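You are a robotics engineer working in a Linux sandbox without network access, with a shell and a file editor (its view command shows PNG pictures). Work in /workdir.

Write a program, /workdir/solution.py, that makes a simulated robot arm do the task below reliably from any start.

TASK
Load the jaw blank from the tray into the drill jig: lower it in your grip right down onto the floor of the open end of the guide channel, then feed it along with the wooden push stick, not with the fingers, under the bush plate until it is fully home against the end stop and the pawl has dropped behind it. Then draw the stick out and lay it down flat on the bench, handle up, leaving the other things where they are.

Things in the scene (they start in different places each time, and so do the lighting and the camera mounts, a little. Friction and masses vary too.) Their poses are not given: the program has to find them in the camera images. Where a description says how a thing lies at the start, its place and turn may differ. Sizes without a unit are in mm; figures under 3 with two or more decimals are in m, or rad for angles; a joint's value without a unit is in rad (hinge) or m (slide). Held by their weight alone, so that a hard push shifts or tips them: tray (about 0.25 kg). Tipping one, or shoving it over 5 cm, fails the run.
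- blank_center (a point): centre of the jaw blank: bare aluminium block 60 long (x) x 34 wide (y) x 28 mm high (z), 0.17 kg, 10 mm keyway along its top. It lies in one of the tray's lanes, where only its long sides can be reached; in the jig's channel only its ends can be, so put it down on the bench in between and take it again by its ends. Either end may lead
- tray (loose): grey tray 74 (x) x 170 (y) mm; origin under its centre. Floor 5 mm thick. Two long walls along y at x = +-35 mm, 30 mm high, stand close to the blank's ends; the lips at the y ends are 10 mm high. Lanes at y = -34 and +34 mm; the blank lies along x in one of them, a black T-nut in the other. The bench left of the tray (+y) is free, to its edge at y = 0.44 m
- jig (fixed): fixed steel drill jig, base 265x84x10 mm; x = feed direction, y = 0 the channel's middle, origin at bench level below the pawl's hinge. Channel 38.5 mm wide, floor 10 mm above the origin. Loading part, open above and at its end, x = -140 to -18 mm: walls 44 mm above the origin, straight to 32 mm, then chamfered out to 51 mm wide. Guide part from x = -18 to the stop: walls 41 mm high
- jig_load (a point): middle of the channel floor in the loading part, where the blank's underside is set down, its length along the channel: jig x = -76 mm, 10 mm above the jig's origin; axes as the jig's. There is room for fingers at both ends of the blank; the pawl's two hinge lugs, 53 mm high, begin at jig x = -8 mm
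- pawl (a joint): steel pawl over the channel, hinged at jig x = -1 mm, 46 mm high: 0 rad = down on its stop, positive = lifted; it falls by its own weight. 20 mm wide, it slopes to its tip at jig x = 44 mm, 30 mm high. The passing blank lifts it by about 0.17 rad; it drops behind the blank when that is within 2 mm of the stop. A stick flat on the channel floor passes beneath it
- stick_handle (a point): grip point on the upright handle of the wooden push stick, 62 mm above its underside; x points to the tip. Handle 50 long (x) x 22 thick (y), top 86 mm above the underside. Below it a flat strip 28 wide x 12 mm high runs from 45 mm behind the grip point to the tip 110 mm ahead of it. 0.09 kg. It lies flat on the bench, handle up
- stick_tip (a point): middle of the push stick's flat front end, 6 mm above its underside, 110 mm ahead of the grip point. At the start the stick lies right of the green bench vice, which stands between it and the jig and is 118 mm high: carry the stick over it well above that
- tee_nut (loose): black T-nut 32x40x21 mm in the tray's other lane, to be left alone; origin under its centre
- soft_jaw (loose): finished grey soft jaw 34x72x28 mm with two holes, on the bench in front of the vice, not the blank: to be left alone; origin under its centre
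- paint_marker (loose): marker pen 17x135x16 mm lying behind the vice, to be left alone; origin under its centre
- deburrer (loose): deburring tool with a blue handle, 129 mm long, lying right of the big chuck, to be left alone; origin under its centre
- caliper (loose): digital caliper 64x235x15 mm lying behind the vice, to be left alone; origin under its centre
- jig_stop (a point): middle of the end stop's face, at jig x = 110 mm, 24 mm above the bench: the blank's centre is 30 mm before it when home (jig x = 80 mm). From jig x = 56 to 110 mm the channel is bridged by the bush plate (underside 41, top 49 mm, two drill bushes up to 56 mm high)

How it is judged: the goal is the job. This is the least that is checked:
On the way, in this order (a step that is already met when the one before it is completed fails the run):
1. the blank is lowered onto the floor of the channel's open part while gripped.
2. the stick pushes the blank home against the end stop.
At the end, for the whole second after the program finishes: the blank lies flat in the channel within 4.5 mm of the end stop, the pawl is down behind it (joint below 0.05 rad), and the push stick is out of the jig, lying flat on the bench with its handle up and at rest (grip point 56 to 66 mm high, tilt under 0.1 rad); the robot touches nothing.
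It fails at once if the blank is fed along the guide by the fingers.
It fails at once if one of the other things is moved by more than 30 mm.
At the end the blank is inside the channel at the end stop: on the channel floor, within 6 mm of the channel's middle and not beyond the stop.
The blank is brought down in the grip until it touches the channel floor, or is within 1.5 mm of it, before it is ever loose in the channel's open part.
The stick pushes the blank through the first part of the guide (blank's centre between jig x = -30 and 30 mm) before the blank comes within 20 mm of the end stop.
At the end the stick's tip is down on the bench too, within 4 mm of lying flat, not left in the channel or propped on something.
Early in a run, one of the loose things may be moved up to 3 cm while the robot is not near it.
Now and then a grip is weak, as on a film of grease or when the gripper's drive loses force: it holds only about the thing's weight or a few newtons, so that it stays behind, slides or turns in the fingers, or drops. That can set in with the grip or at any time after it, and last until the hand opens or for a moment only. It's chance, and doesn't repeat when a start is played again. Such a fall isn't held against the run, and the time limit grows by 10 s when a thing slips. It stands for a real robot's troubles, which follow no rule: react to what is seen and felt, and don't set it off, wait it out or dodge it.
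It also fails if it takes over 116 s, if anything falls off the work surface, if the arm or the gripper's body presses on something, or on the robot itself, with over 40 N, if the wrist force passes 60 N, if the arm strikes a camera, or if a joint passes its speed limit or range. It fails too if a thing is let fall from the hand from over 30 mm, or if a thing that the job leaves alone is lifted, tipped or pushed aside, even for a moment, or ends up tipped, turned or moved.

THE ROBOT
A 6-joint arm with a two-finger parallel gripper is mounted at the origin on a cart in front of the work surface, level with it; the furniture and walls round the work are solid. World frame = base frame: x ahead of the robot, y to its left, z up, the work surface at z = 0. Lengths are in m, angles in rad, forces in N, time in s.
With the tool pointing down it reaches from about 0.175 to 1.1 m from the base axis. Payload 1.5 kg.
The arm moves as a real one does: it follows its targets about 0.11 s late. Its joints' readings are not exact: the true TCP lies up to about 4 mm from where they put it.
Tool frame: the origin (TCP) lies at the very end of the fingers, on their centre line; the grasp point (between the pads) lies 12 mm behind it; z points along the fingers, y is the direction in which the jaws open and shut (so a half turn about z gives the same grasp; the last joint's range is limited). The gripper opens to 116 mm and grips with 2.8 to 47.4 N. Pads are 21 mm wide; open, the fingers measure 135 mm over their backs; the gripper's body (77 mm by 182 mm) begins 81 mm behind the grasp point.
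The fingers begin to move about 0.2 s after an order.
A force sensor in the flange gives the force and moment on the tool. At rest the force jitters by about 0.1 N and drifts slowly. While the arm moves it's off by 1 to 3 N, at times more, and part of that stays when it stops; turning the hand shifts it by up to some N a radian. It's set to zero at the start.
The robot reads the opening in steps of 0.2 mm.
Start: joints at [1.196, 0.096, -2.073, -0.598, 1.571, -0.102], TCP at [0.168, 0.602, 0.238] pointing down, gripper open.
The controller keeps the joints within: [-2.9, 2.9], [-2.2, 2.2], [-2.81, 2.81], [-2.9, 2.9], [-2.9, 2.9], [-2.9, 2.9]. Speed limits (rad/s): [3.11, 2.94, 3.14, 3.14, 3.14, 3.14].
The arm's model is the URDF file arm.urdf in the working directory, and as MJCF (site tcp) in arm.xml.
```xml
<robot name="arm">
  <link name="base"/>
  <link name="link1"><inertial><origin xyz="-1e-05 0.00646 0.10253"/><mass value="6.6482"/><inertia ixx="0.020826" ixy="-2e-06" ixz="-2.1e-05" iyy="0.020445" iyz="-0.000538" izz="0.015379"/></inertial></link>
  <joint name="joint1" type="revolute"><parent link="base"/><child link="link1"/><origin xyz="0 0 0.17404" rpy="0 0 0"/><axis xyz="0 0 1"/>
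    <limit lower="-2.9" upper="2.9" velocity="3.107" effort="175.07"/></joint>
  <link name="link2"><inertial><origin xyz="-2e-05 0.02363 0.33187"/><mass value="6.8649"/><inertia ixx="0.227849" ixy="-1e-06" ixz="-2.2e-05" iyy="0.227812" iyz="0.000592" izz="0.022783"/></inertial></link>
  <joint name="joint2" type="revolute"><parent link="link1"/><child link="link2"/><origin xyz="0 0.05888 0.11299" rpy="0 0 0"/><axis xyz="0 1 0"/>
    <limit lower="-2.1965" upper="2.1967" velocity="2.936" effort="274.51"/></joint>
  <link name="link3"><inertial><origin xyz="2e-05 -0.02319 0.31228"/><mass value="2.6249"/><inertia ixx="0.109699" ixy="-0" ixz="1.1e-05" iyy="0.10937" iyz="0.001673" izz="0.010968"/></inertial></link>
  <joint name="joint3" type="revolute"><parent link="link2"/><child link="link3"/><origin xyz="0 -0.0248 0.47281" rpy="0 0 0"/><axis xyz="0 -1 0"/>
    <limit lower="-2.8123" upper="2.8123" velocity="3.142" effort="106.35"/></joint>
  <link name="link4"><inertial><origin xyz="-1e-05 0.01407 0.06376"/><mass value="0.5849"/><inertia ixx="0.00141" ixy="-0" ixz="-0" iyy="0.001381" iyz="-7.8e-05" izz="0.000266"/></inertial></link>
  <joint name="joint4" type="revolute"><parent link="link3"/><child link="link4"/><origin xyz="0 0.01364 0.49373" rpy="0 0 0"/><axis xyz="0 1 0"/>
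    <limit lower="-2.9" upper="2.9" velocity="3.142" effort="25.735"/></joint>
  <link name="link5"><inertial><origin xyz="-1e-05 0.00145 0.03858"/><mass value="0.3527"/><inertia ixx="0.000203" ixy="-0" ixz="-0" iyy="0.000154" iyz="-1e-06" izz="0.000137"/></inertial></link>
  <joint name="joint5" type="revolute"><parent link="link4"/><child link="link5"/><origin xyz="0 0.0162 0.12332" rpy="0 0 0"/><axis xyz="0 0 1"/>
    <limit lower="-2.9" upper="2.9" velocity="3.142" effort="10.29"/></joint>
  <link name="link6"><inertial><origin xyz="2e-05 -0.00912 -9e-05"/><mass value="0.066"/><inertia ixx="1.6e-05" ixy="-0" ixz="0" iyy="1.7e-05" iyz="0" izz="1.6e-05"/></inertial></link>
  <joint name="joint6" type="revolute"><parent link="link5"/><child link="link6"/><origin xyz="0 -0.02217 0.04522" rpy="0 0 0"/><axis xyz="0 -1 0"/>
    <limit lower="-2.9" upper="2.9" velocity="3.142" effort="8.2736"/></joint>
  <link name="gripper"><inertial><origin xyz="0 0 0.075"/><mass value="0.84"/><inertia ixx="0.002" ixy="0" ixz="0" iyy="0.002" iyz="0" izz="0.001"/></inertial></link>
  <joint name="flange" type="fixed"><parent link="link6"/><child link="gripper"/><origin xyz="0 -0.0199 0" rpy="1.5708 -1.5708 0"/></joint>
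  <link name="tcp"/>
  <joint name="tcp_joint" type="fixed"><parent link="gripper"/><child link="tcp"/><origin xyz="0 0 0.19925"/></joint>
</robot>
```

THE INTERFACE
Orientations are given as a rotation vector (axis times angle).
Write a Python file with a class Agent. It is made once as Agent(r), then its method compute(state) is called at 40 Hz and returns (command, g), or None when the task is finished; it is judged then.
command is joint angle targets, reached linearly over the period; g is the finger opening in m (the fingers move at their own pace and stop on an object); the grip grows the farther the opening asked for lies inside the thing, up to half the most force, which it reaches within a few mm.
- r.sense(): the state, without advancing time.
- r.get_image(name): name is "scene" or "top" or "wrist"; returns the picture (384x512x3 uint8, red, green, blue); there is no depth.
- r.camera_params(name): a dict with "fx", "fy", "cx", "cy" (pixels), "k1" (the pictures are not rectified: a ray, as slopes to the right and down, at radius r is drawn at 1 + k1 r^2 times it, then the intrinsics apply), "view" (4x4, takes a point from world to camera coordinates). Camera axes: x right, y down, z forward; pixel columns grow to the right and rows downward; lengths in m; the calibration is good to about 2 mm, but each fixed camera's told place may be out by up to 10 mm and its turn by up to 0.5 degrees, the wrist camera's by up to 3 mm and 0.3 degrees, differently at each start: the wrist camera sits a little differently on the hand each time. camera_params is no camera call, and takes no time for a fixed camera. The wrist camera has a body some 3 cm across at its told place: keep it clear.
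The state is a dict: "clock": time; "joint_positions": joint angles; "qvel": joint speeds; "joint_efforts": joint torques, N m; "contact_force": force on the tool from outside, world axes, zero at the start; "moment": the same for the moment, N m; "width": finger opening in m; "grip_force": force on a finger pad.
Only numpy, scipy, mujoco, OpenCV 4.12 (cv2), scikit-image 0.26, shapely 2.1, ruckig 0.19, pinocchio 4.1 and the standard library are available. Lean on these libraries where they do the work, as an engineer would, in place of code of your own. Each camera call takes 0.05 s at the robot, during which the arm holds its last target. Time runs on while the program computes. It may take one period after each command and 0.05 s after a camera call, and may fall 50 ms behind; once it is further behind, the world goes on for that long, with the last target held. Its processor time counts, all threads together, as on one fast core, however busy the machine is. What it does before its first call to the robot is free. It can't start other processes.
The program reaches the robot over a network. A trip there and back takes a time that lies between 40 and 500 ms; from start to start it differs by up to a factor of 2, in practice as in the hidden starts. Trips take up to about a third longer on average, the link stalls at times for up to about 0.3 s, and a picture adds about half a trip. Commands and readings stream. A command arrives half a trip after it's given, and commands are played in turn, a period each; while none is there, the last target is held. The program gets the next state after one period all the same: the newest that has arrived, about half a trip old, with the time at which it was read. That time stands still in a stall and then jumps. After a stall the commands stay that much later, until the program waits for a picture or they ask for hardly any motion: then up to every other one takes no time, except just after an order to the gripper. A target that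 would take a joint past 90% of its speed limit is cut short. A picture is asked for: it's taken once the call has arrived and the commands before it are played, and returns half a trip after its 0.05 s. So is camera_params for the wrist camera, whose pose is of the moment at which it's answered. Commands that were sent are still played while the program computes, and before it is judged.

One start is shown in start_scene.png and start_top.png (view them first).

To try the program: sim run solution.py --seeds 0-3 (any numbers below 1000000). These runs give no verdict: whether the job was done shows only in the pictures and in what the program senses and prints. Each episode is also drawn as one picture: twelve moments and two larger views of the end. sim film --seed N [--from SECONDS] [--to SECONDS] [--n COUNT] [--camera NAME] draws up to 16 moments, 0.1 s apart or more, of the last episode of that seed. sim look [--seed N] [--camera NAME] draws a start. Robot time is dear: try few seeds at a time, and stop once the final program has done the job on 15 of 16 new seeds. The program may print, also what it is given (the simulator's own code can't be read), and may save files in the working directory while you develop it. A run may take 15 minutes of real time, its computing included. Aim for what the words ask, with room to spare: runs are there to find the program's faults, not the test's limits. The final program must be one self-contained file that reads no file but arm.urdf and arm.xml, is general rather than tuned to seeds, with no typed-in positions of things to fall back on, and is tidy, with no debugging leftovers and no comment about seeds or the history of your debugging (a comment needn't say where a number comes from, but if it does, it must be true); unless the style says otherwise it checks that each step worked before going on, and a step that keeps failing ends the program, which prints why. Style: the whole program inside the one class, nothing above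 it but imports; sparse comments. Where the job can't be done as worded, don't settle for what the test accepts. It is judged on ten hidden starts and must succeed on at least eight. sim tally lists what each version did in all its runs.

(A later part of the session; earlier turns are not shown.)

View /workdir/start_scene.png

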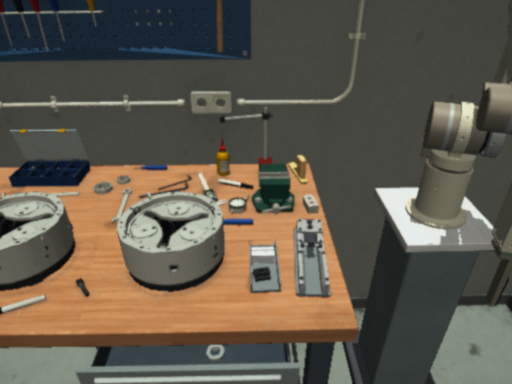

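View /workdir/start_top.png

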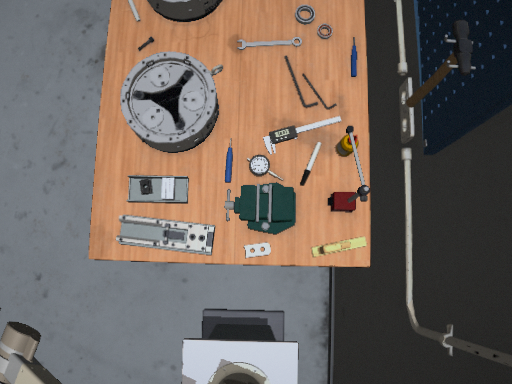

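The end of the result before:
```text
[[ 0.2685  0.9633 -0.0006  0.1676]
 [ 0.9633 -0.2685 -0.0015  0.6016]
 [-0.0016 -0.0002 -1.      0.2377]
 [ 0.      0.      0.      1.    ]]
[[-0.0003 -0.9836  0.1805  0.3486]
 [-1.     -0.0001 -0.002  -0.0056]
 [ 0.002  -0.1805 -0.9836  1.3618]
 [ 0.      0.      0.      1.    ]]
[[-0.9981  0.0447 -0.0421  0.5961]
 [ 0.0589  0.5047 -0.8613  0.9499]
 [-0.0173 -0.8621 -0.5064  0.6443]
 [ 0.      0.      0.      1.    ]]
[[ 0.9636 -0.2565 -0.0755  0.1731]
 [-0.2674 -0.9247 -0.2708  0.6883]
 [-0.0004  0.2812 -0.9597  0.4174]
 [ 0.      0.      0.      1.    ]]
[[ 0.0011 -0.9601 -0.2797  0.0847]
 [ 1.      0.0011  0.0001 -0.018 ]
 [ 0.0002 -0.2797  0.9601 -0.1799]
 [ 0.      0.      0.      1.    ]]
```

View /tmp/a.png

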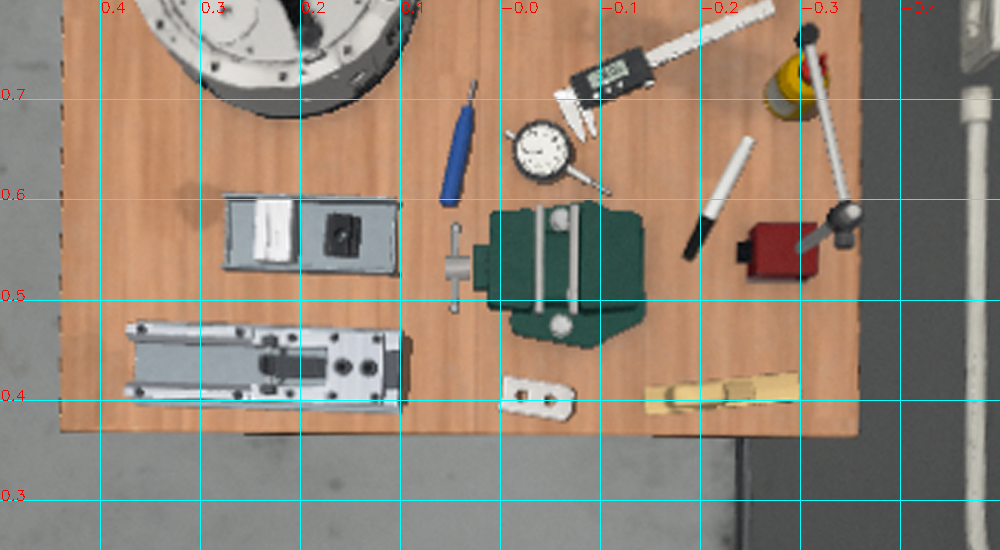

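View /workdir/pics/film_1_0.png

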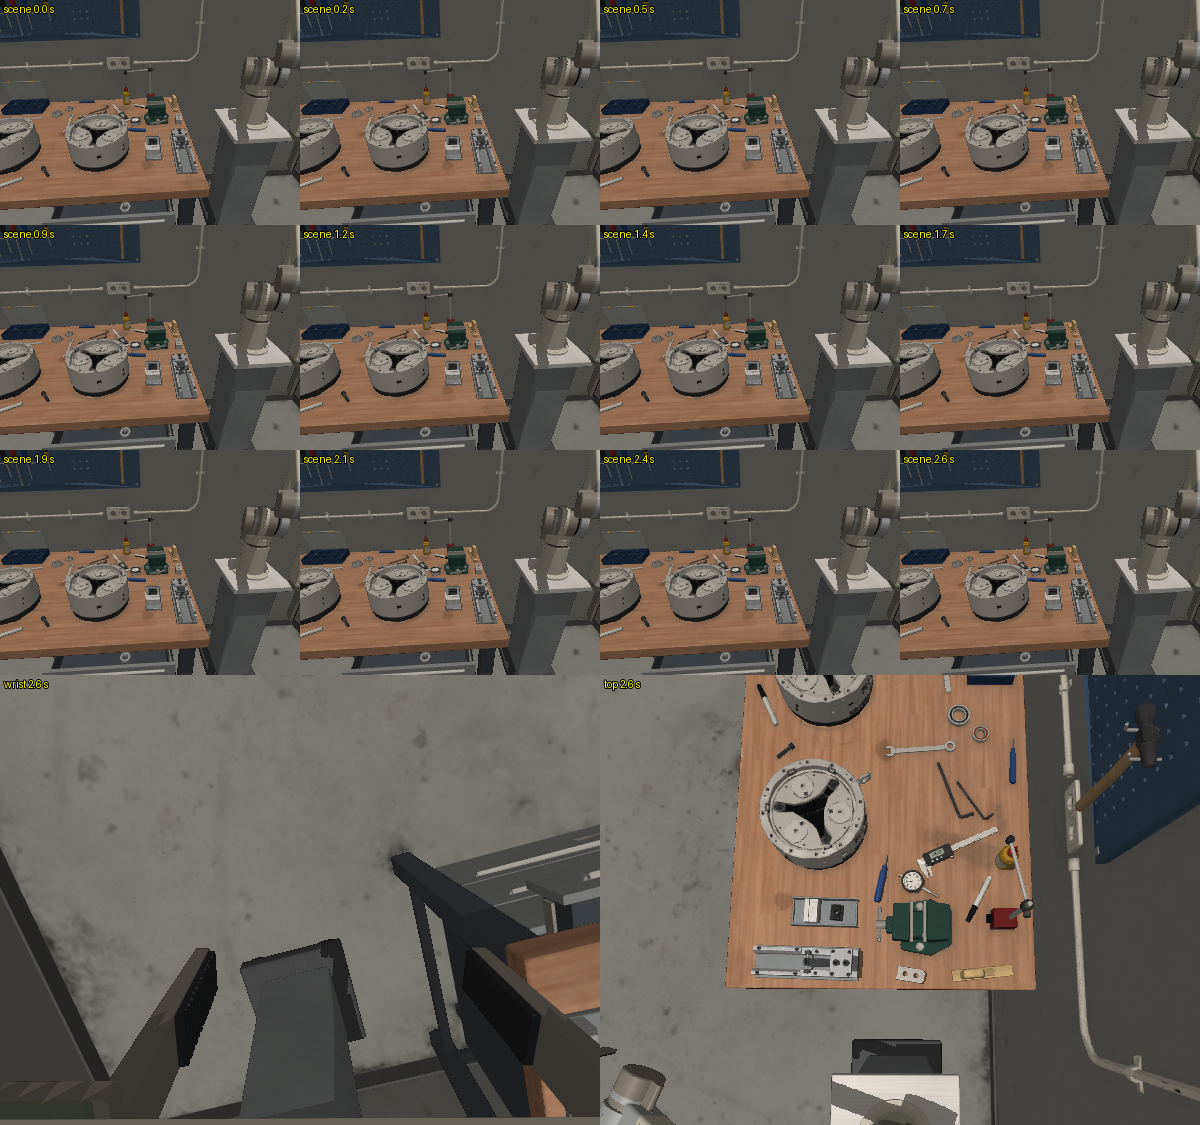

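```bash
cd /workdir; cat > dev/probe1.py <<'E'
import numpy as np, pickle, mujoco
from scipy.spatial.transform import Rotation as Ro
class Agent:
    def __init__(s,r):
        s.r=r; s.m=mujoco.MjModel.from_xml_path('arm.xml'); s.d=mujoco.MjData(s.m)
        s.st=r.sense(); s.q=np.array(s.st['joint_positions']); s.g=0.116
        T=s.fk(s.q); s.p=np.r_[T[:3,3],np.arctan2(T[1,0],T[0,0])]
        s.gen=s.run(); s.log=[]; s.ims=[]
    def fk(s,q):
        s.d.qpos[:]=q; mujoco.mj_kinematics(s.m,s.d); mujoco.mj_comPos(s.m,s.d); T=np.eye(4); T[:3,:3]=s.d.site_xmat[0].reshape(3,3); T[:3,3]=s.d.site_xpos[0]; return T
    def ik(s,p):
        R=Ro.from_euler('xz',[np.pi,p[3]]).as_matrix(); q=s.q.copy(); J=np.zeros((6,6))
        for i in range(4):
            T=s.fk(q); mujoco.mj_jacSite(s.m,s.d,J[:3],J[3:],0)
            q+=np.linalg.solve(J,np.r_[p[:3]-T[:3,3],Ro.from_matrix(R@T[:3,:3].T).as_rotvec()])
        return q
    def move(s,p):
        p=np.array(p,float); a=s.p.copy(); T=max(0.5,np.linalg.norm(p[:3]-a[:3])/0.25,abs(p[3]-a[3])/1.2); n=int(T*40)
        for i in range(1,n+1):
            u=i/n; s.p=a+(p-a)*(10*u**3-15*u**4+6*u**5); s.q=s.ik(s.p); yield
    def snap(s,name,cams=('wrist',),n=14):
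        for i in range(n): yield
        for c in cams:
            im=s.r.get_image(c); st=s.r.sense(); p=s.r.camera_params(c)
            s.ims.append(dict(name=name,cam=c,im=im,par=p,st=st,st2=s.r.sense(),p=s.p.copy()))
    def run(s):
        yield from s.snap('start',('top','scene','wrist'),1)
        h=np.pi/2
        for name,p,g in [('tray',[.54,.22,.16,0],.116),('tray',[.54,.22,.08,0],.08),('tray',[.56,.20,.09,h],.116),('jig',[.43,.26,.10,h],.116),('jig',[.43,.12,.10,h],.116),
                  ('jig',[.46,.26,.10,2*h],.116),('jig',[.40,.24,.14,0],.05),('jig',[.40,.30,.075,0],.03),('jig',[.40,.17,.075,0],.0),('jig',[.43,.20,.085,-h],.116),('jig',[.43,.32,.085,-h],.116),
                  (None,[.42,.2,.2,-h],.116),(None,[.40,-.17,.2,-h],.116),('stick',[.40,-.19,.13,-h],.116),('stick',[.36,-.21,.15,0],.116),('stick',[.40,-.24,.13,h],.116)]:
            s.g=g
            yield from s.move(p)
            if name: yield from s.snap(name)
        yield from s.snap('end',('top','scene'),1)
        pickle.dump((s.ims,s.log),open('data/p1.pkl','wb'))
    def compute(s,st):
        s.st=st; s.log.append((st,s.q.copy(),s.g))
        try: next(s.gen)
        except StopIteration: return None
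        return s.q,s.g
E
sim run dev/probe1.py --seeds 0; python -c "
import sys;sys.path.insert(0,'dev')
from common import *
ims,log=pickle.load(open('data/p1.pkl','rb'))
W=[i for i in ims if i['cam']=='wrist']
for i in W:
  T=fk(i['st2']['joint_positions']);X=np.linalg.inv(T)@np.linalg.inv(i['par']['view'])
  print(i['name'],i['p'],(T[:3,3]-i['p'][:3])*1e3,(fk(i['st']['joint_positions'])[:3,3]-i['p'][:3])*1e3,X[:3,3]*1e3,X[:3,2],i['st']['contact_force'])
for k in range(0,len(W)-1,4):
  A=[cv2.resize(i['im'][...,::-1],None,fx=1.6,fy=1.6,interpolation=cv2.INTER_CUBIC) for i in W[1+k:5+k]]
  while len(A)<4:A.append(0*A[0])
  cv2.imwrite(f'/tmp/w{k//4}.png',np.vstack([np.hstack(A[:2]),np.hstack(A[2:])]))
"
```

```text
seed 0: ran (30.92 s)
  peaks (forces smoothed over 0.04 s; joint_speed as a share of its limit): {'wrist_N': 2.45, 'joint_speed': 0.75}
seed 0 drawn, picture: /workdir/pics/film_2_0.png
1 run
start [0.1676 0.6016 0.2377 1.299 ] [-0.0024 -0.0002 -0.0023] [-0.0007  0.0009  0.0009] [  84.6592  -18.0336 -179.8688] [-0.2797  0.0001  0.9601] [-0.0855 -0.0823 -0.0364]
tray [0.54 0.22 0.16 0.  ] [-0.1895  0.2699 -0.0081] [-0.2536  0.2538  0.0398] [  84.6582  -18.0343 -179.8657] [-0.2797  0.0001  0.9601] [ 4.2729 -5.2334 -0.1312]
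tray [0.54 0.22 0.08 0.  ] [ 0.4363 -0.096   0.2231] [0.8498 0.0211 0.315 ] [  84.6711  -18.0379 -179.8794] [-0.2796  0.0001  0.9601] [ 5.1988 -5.259   0.0379]
tray [0.56   0.2    0.09   1.5708] [-0.1471 -0.0152 -0.0964] [-0.2956 -0.0091 -0.1921] [  84.6601  -18.0348 -179.8684] [-0.2797  0.0001  0.9601] [-2.2296  0.5345 -0.3153]
jig [0.43   0.26   0.1    1.5708] [ 2.0882 -0.1856  1.1962] [ 2.1351 -0.1649  1.4619] [  84.6597  -18.0332 -179.8714] [-0.2797  0.0001  0.9601] [-1.5713  0.0706 -0.014 ]
jig [0.43   0.12   0.1    1.5708] [-1.6512  0.4796 -1.1143] [-1.8407  0.4544 -1.5658] [  84.6599  -18.034  -179.8688] [-0.2797  0.0001  0.9601] [-1.4471  0.4363  0.1786]
jig [0.46   0.26   0.1    3.1416] [ 0.0924 -0.0381  0.119 ] [ 0.3576 -0.1726  0.377 ] [  84.6548  -18.04   -179.8765] [-0.2797  0.0001  0.9601] [-7.4938 -6.816   0.3974]
jig [0.4  0.24 0.14 0.  ] [0.0822 0.0376 0.0441] [0.1981 0.0861 0.0951] [  84.66    -18.0348 -179.8693] [-0.2797  0.0001  0.9601] [ 5.3381 -5.4716 -0.0606]
jig [0.4   0.3   0.075 0.   ] [-0.7732  0.5322  0.0499] [-1.3271  0.2158 -0.3437] [  84.5965  -17.9994 -179.7762] [-0.2799  0.0002  0.96  ] [ 4.5129 -6.0222 -0.1217]
jig [0.4   0.17  0.075 0.   ] [0.8776 0.23   1.0797] [2.1313 0.2409 1.9556] [  84.6596  -18.0364 -179.8707] [-0.2797  0.0001  0.9601] [ 5.0031 -5.1881 -0.7255]
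jig [ 0.43    0.2     0.085  -1.5708] [-0.225   0.0228 -0.148 ] [-0.3743 -0.022  -0.2336] [  84.6595  -18.034  -179.8675] [-0.2797  0.0001  0.9601] [ -0.988  -11.8387  -0.3515]
jig [ 0.43    0.32    0.085  -1.5708] [ 0.6256  0.6176 -0.272 ] [0.902  1.4839 0.2085] [  84.6591  -18.0373 -179.8721] [-0.2797  0.0001  0.9601] [ -1.1172 -12.4418  -0.4812]
stick [ 0.4    -0.19    0.13   -1.5708] [ 0.0704 -0.1055  0.1459] [ 0.1598 -0.1307  0.2166] [  84.6605  -18.0346 -179.8692] [-0.2797  0.0001  0.9601] [ -0.4982 -12.4896   0.1802]
stick [ 0.36 -0.21  0.15  0.  ] [ 0.1176 -0.2551  0.3958] [ 0.2172 -0.3363  0.4857] [  84.6599  -18.0346 -179.8692] [-0.2797  0.0001  0.9601] [ 5.0923 -5.8206 -0.2201]
stick [ 0.4    -0.24    0.13    1.5708] [-0.1461  0.1109  0.0925] [-0.4826  0.1643 -0.1427] [  84.6611  -18.0356 -179.8675] [-0.2797  0.0001  0.9601] [-2.0832  0.8188 -0.2539]
```

View /tmp/w0.png

View /tmp/w1.png

View /tmp/w2.png

View /tmp/w3.png

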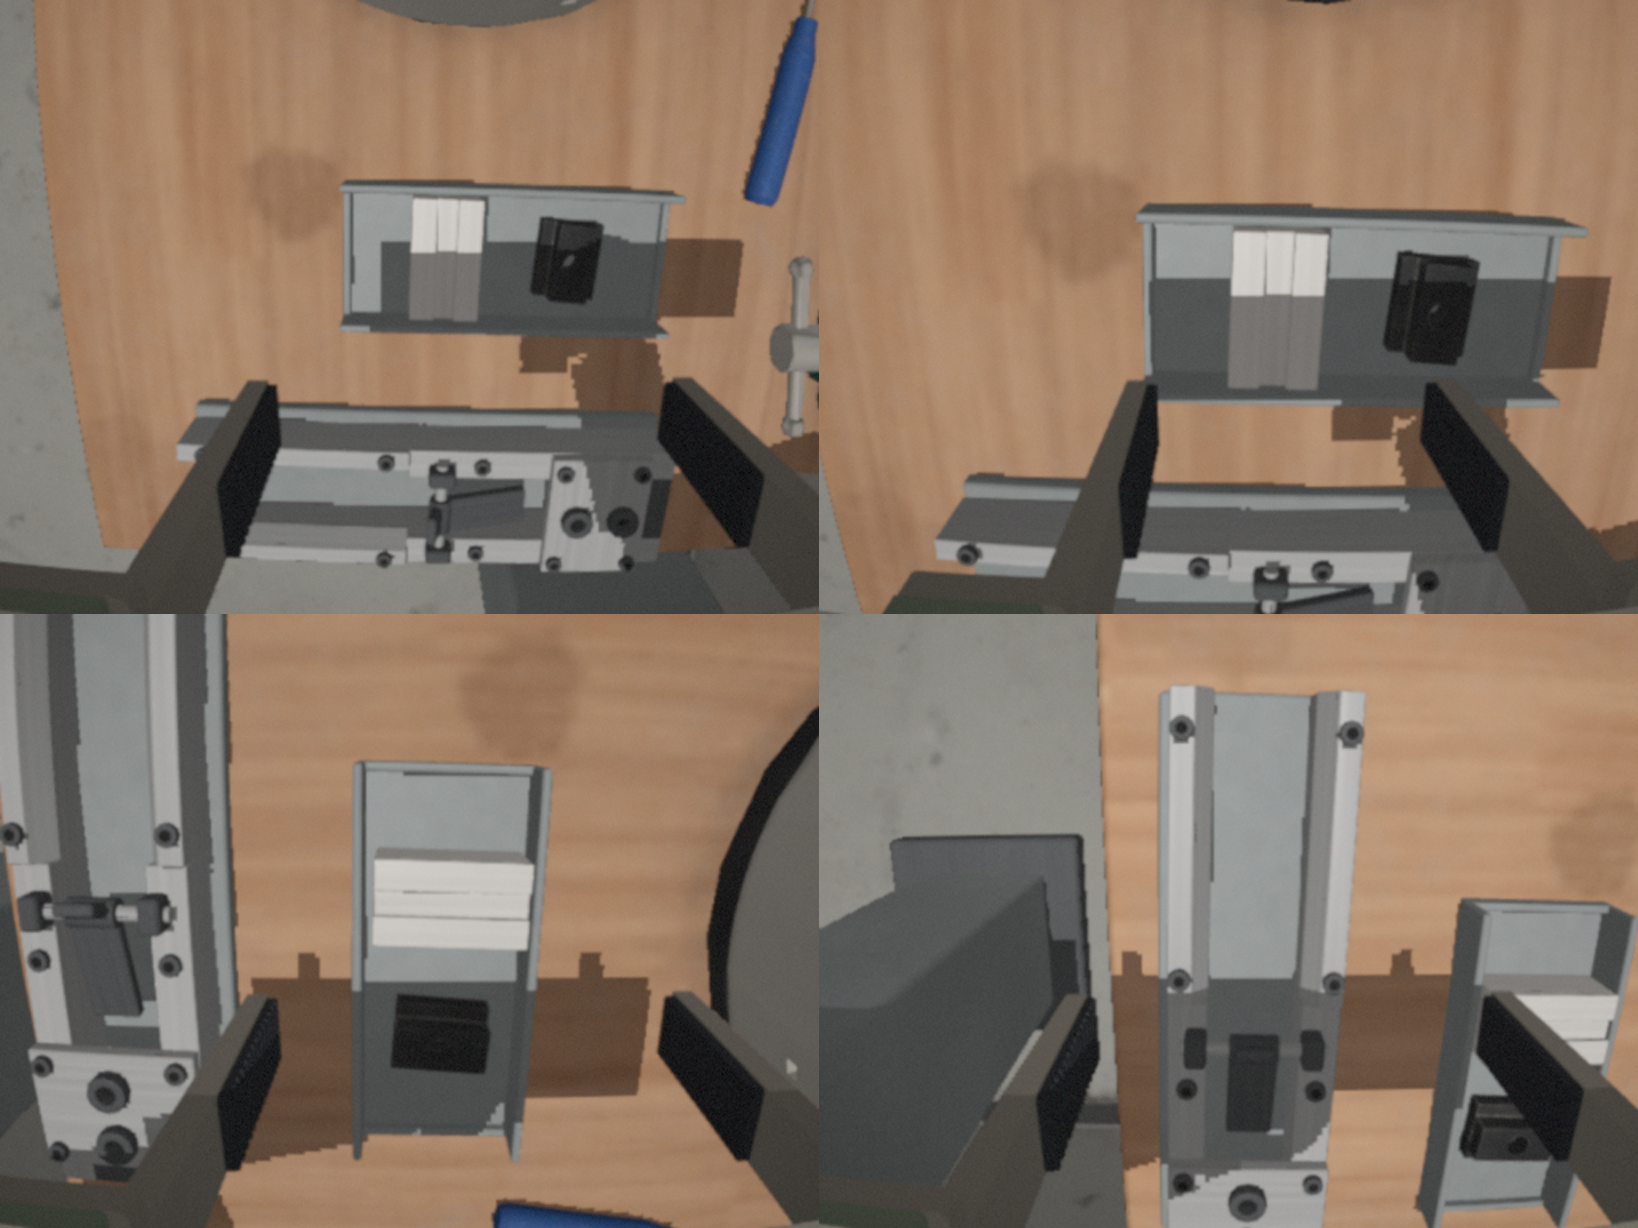

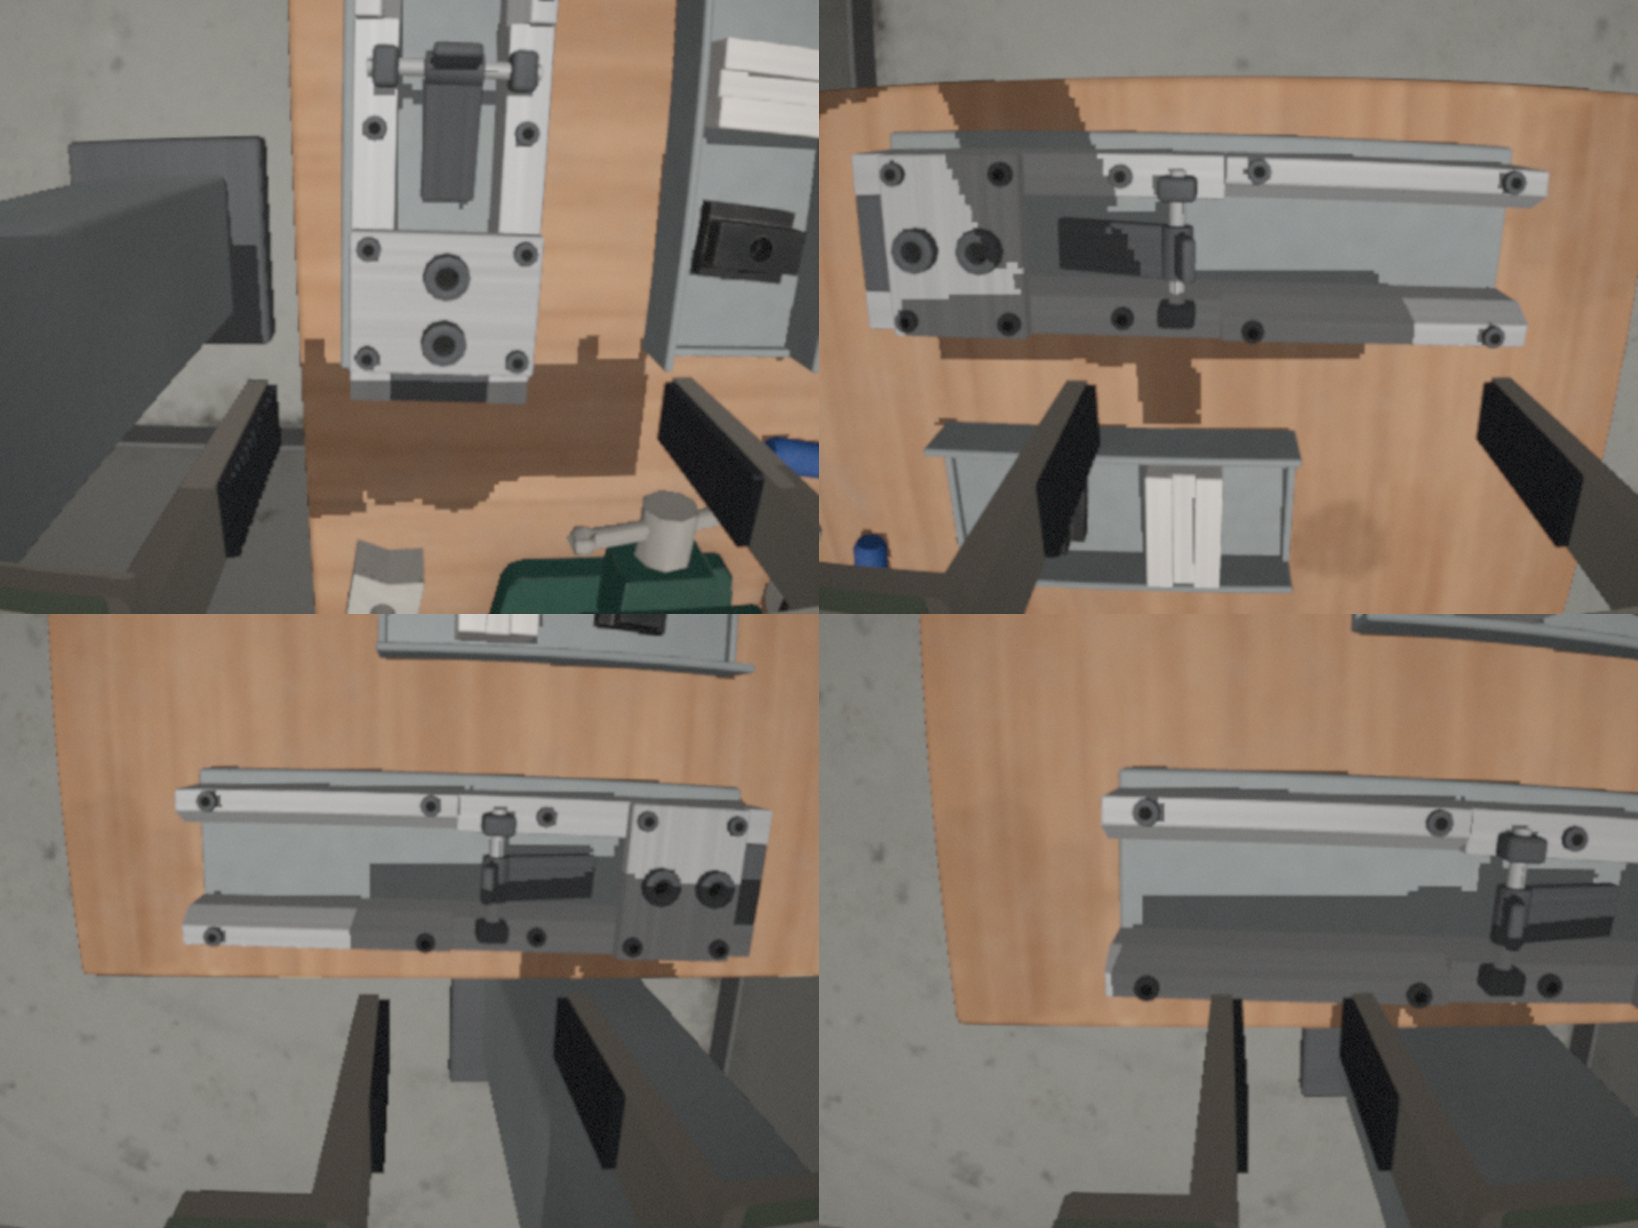

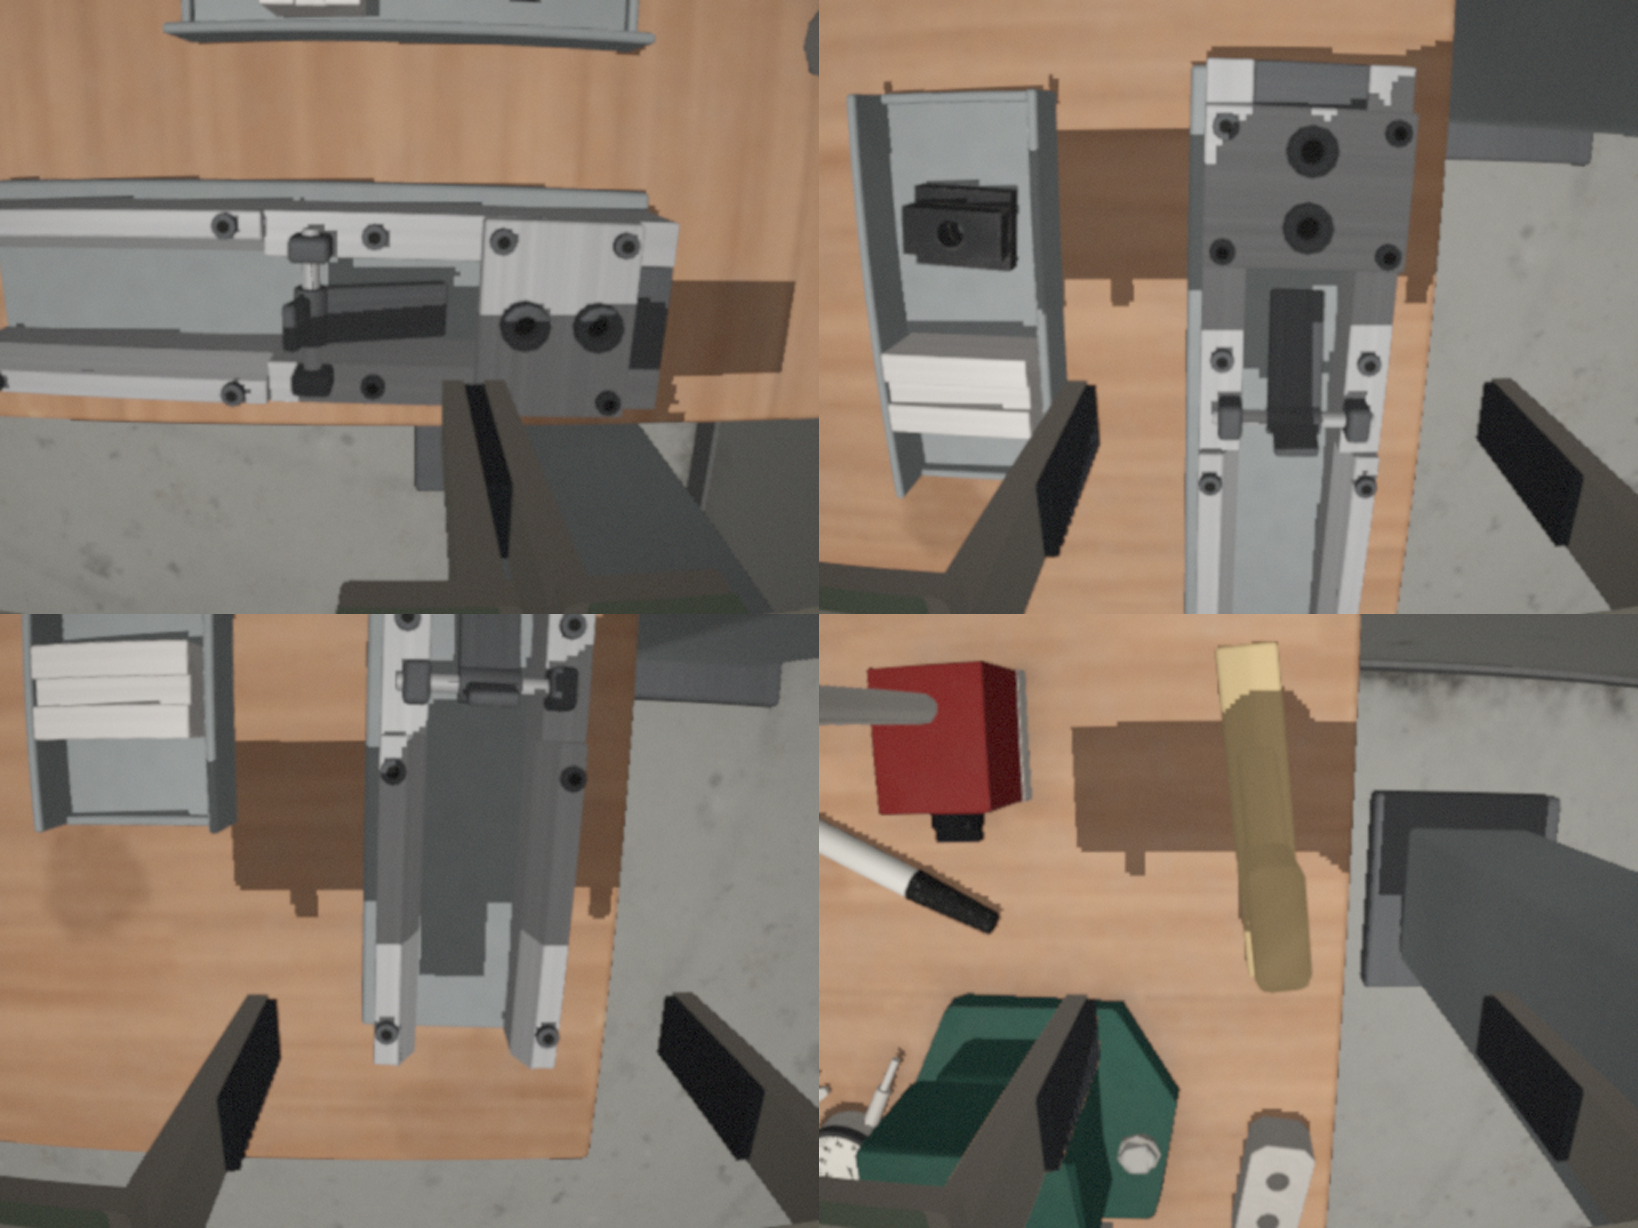

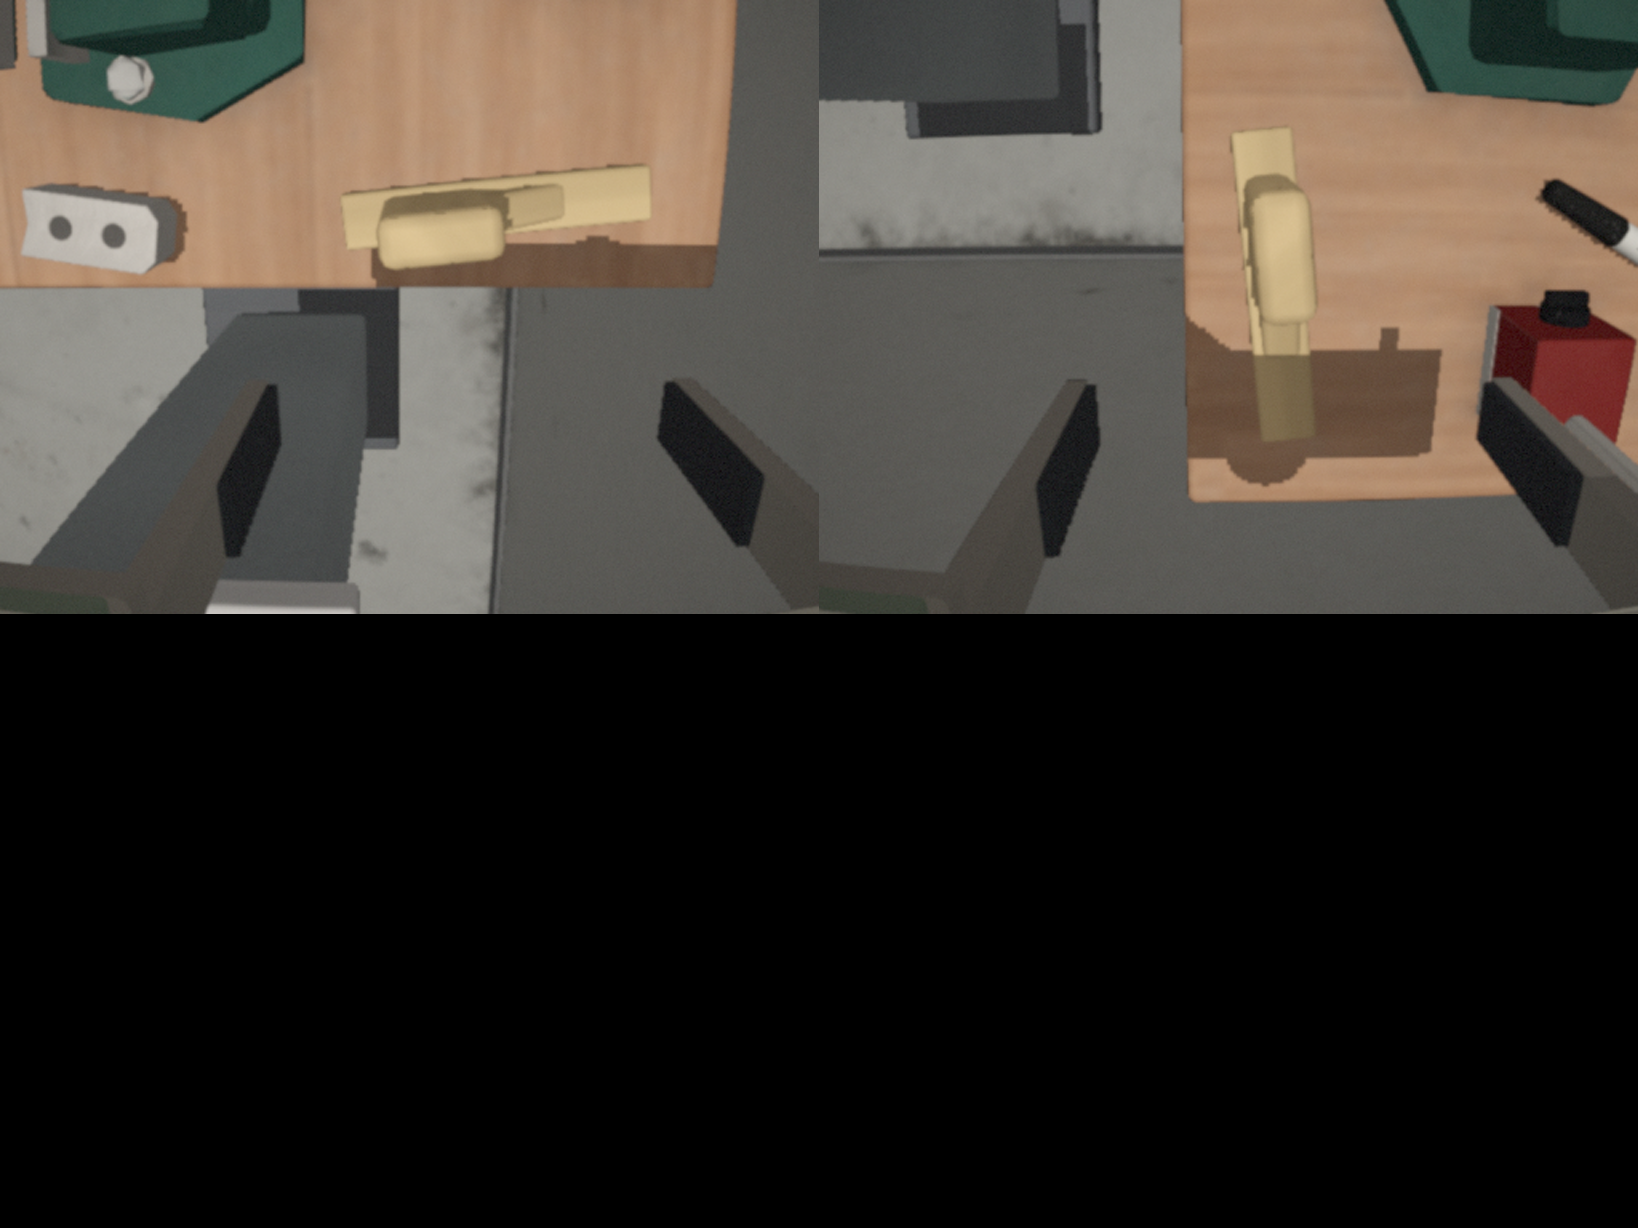

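```bash
cd /workdir; cat >> dev/common.py <<'E'
def plot(path,t,rows,W=1600,H=230,marks=()):
    out=[]
    t=np.asarray(t)
    for name,Y in rows:
        Y=np.asarray(Y,float).reshape(len(t),-1); im=np.full((H,W,3),255,np.uint8); lo,hi=np.nanmin(Y),np.nanmax(Y); hi+=1e-9
        X=(60+(t-t[0])/(t[-1]-t[0])*(W-70))
        f=lambda y:(H-15-(y-lo)/(hi-lo)*(H-30))
        st=1 if t[-1]-t[0]<40 else 5
        for k in np.arange(np.ceil(t[0]),t[-1],st):
            x=int(60+(k-t[0])/(t[-1]-t[0])*(W-70)); cv2.line(im,(x,0),(x,H),(225,225,225)); cv2.putText(im,'%d'%k,(x,H-2),0,.35,(0,0,0))
        for y in list(np.linspace(lo,hi,5))+([0] if lo<0<hi else []):
            cv2.line(im,(60,int(f(y))),(W,int(f(y))),(210,210,210)); cv2.putText(im,'%.2f'%y,(0,int(f(y))),0,.4,(0,0,0))
        for j,c in zip(range(Y.shape[1]),[(0,0,255),(0,160,0),(255,0,0),(0,160,200),(200,0,200),(0,0,0)]):
            cv2.polylines(im,[np.c_[X,f(Y[:,j])].astype(np.int32)],False,c,1,cv2.LINE_AA)
        cv2.putText(im,name,(70,14),0,.5,(0,0,0)); out.append(im)
    cv2.imwrite(path,np.vstack(out))
E
python -c "
import sys;sys.path.insert(0,'dev')
from common import *
ims,log=pickle.load(open('data/p1.pkl','rb'))
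t=np.array([l[0]['clock'] for l in log]);q=np.array([l[0]['joint_positions'] for l in log]);qc=np.array([l[1] for l in log])
P=np.array([fk(a)[:3,3] for a in q]);Pc=np.array([fk(a)[:3,3] for a in qc])
F=np.array([l[0]['contact_force'] for l in log])
n=slice(0,520)
plot('/tmp/a.png',np.arange(len(t))[n]/40,[('P',np.c_[P,Pc][n]),('err mm',np.clip((P-Pc)*1e3,-5,5)[n]),('qerr mrad',np.clip((q-qc)*1e3,-6,6)[n]),('F',F[n]),('M',np.array([l[0]['moment'] for l in log])[n]),('dt',np.clip(np.gradient(t),0,.1)[n])])
"
```

View /tmp/a.png

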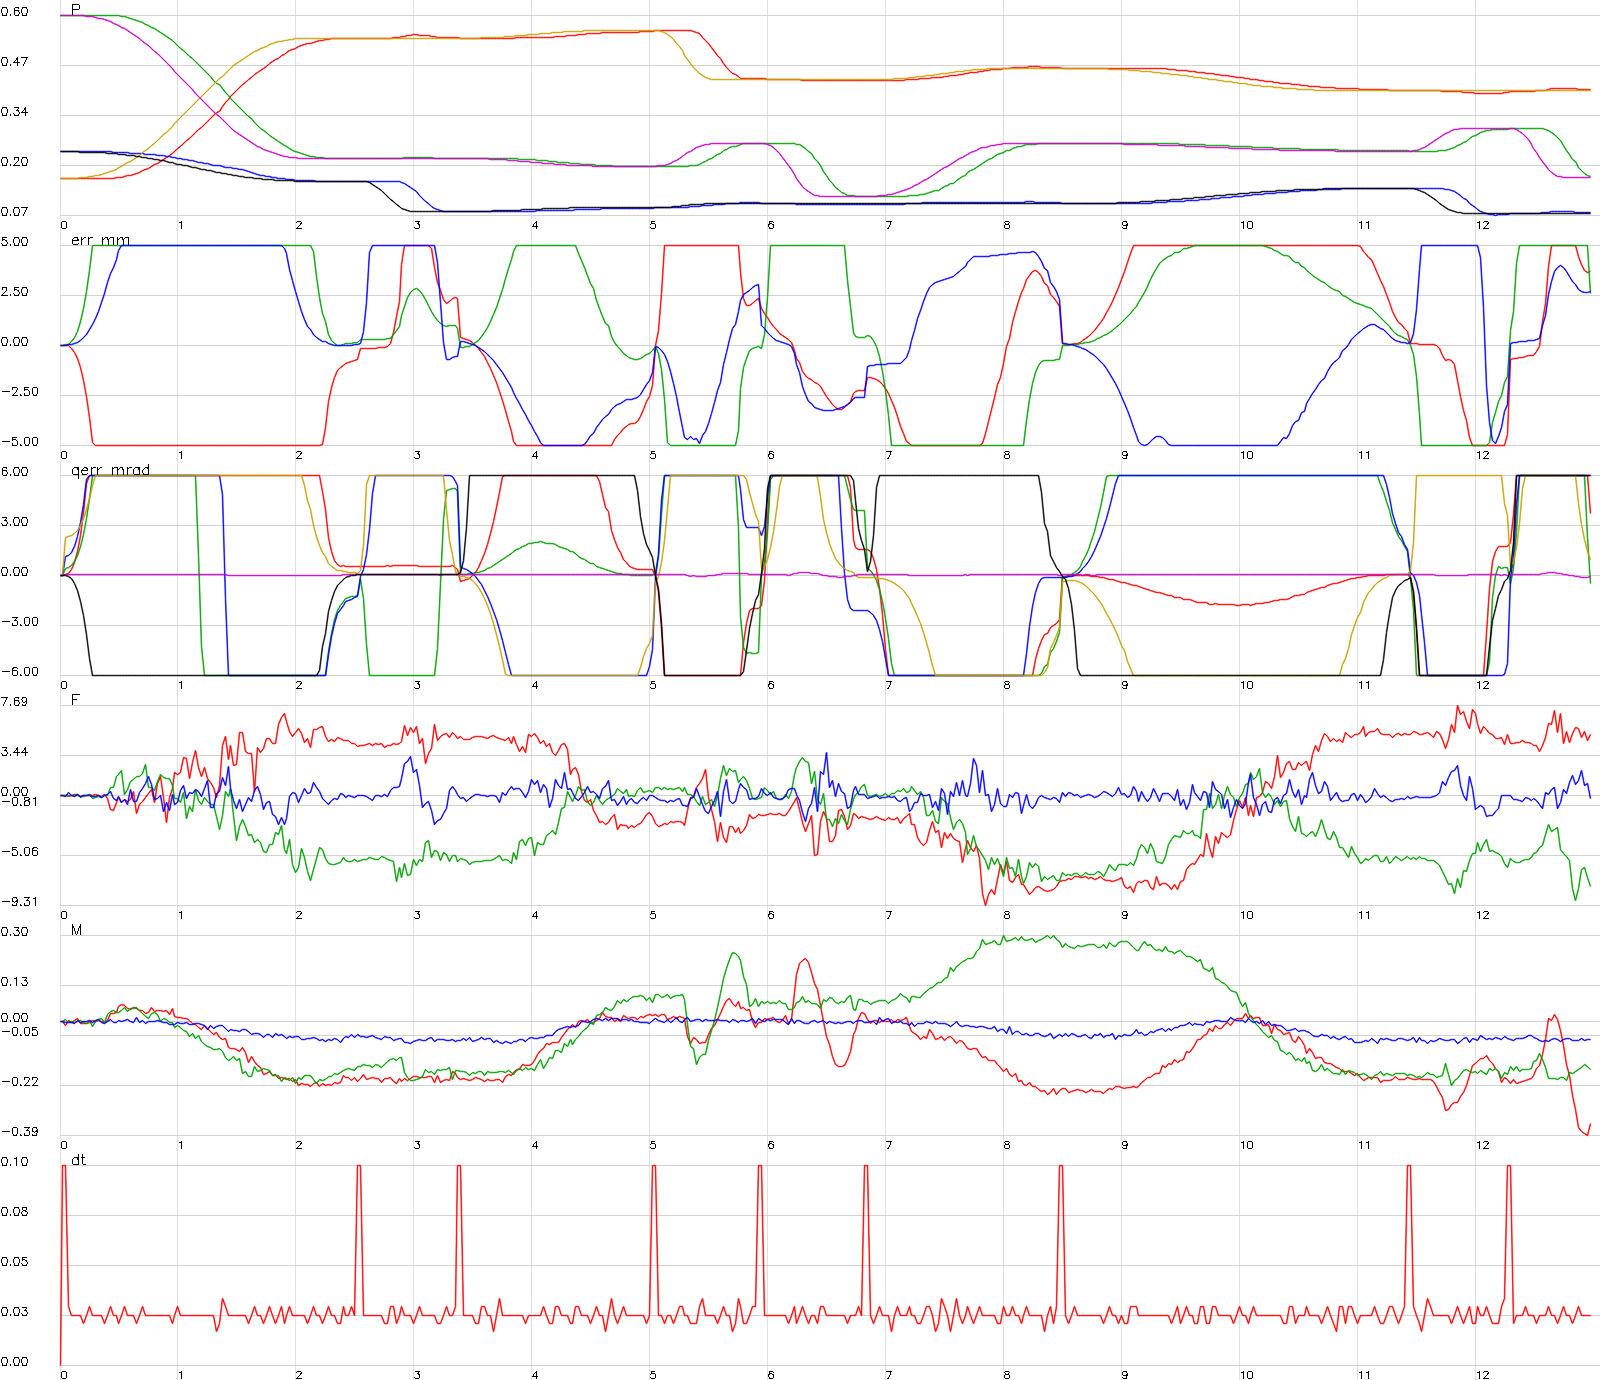

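```bash
cd /workdir; python -c "
import sys;sys.path.insert(0,'dev')
from common import *
ims,log=pickle.load(open('data/p1.pkl','rb'))
W=[i for i in ims if i['cam']=='wrist']
O=[]
for k in [4,5,6,7,10]:
  o=ortho(W[k]['im'],W[k]['par'],0.375,0.485,0.08,0.40,0.05,0.00025)[...,::-1].copy()
  O.append(o[::1,::1])
cv2.imwrite('/tmp/a.png',np.vstack([O[0],O[1],O[2],O[3]]))
"
```

View /tmp/a.png

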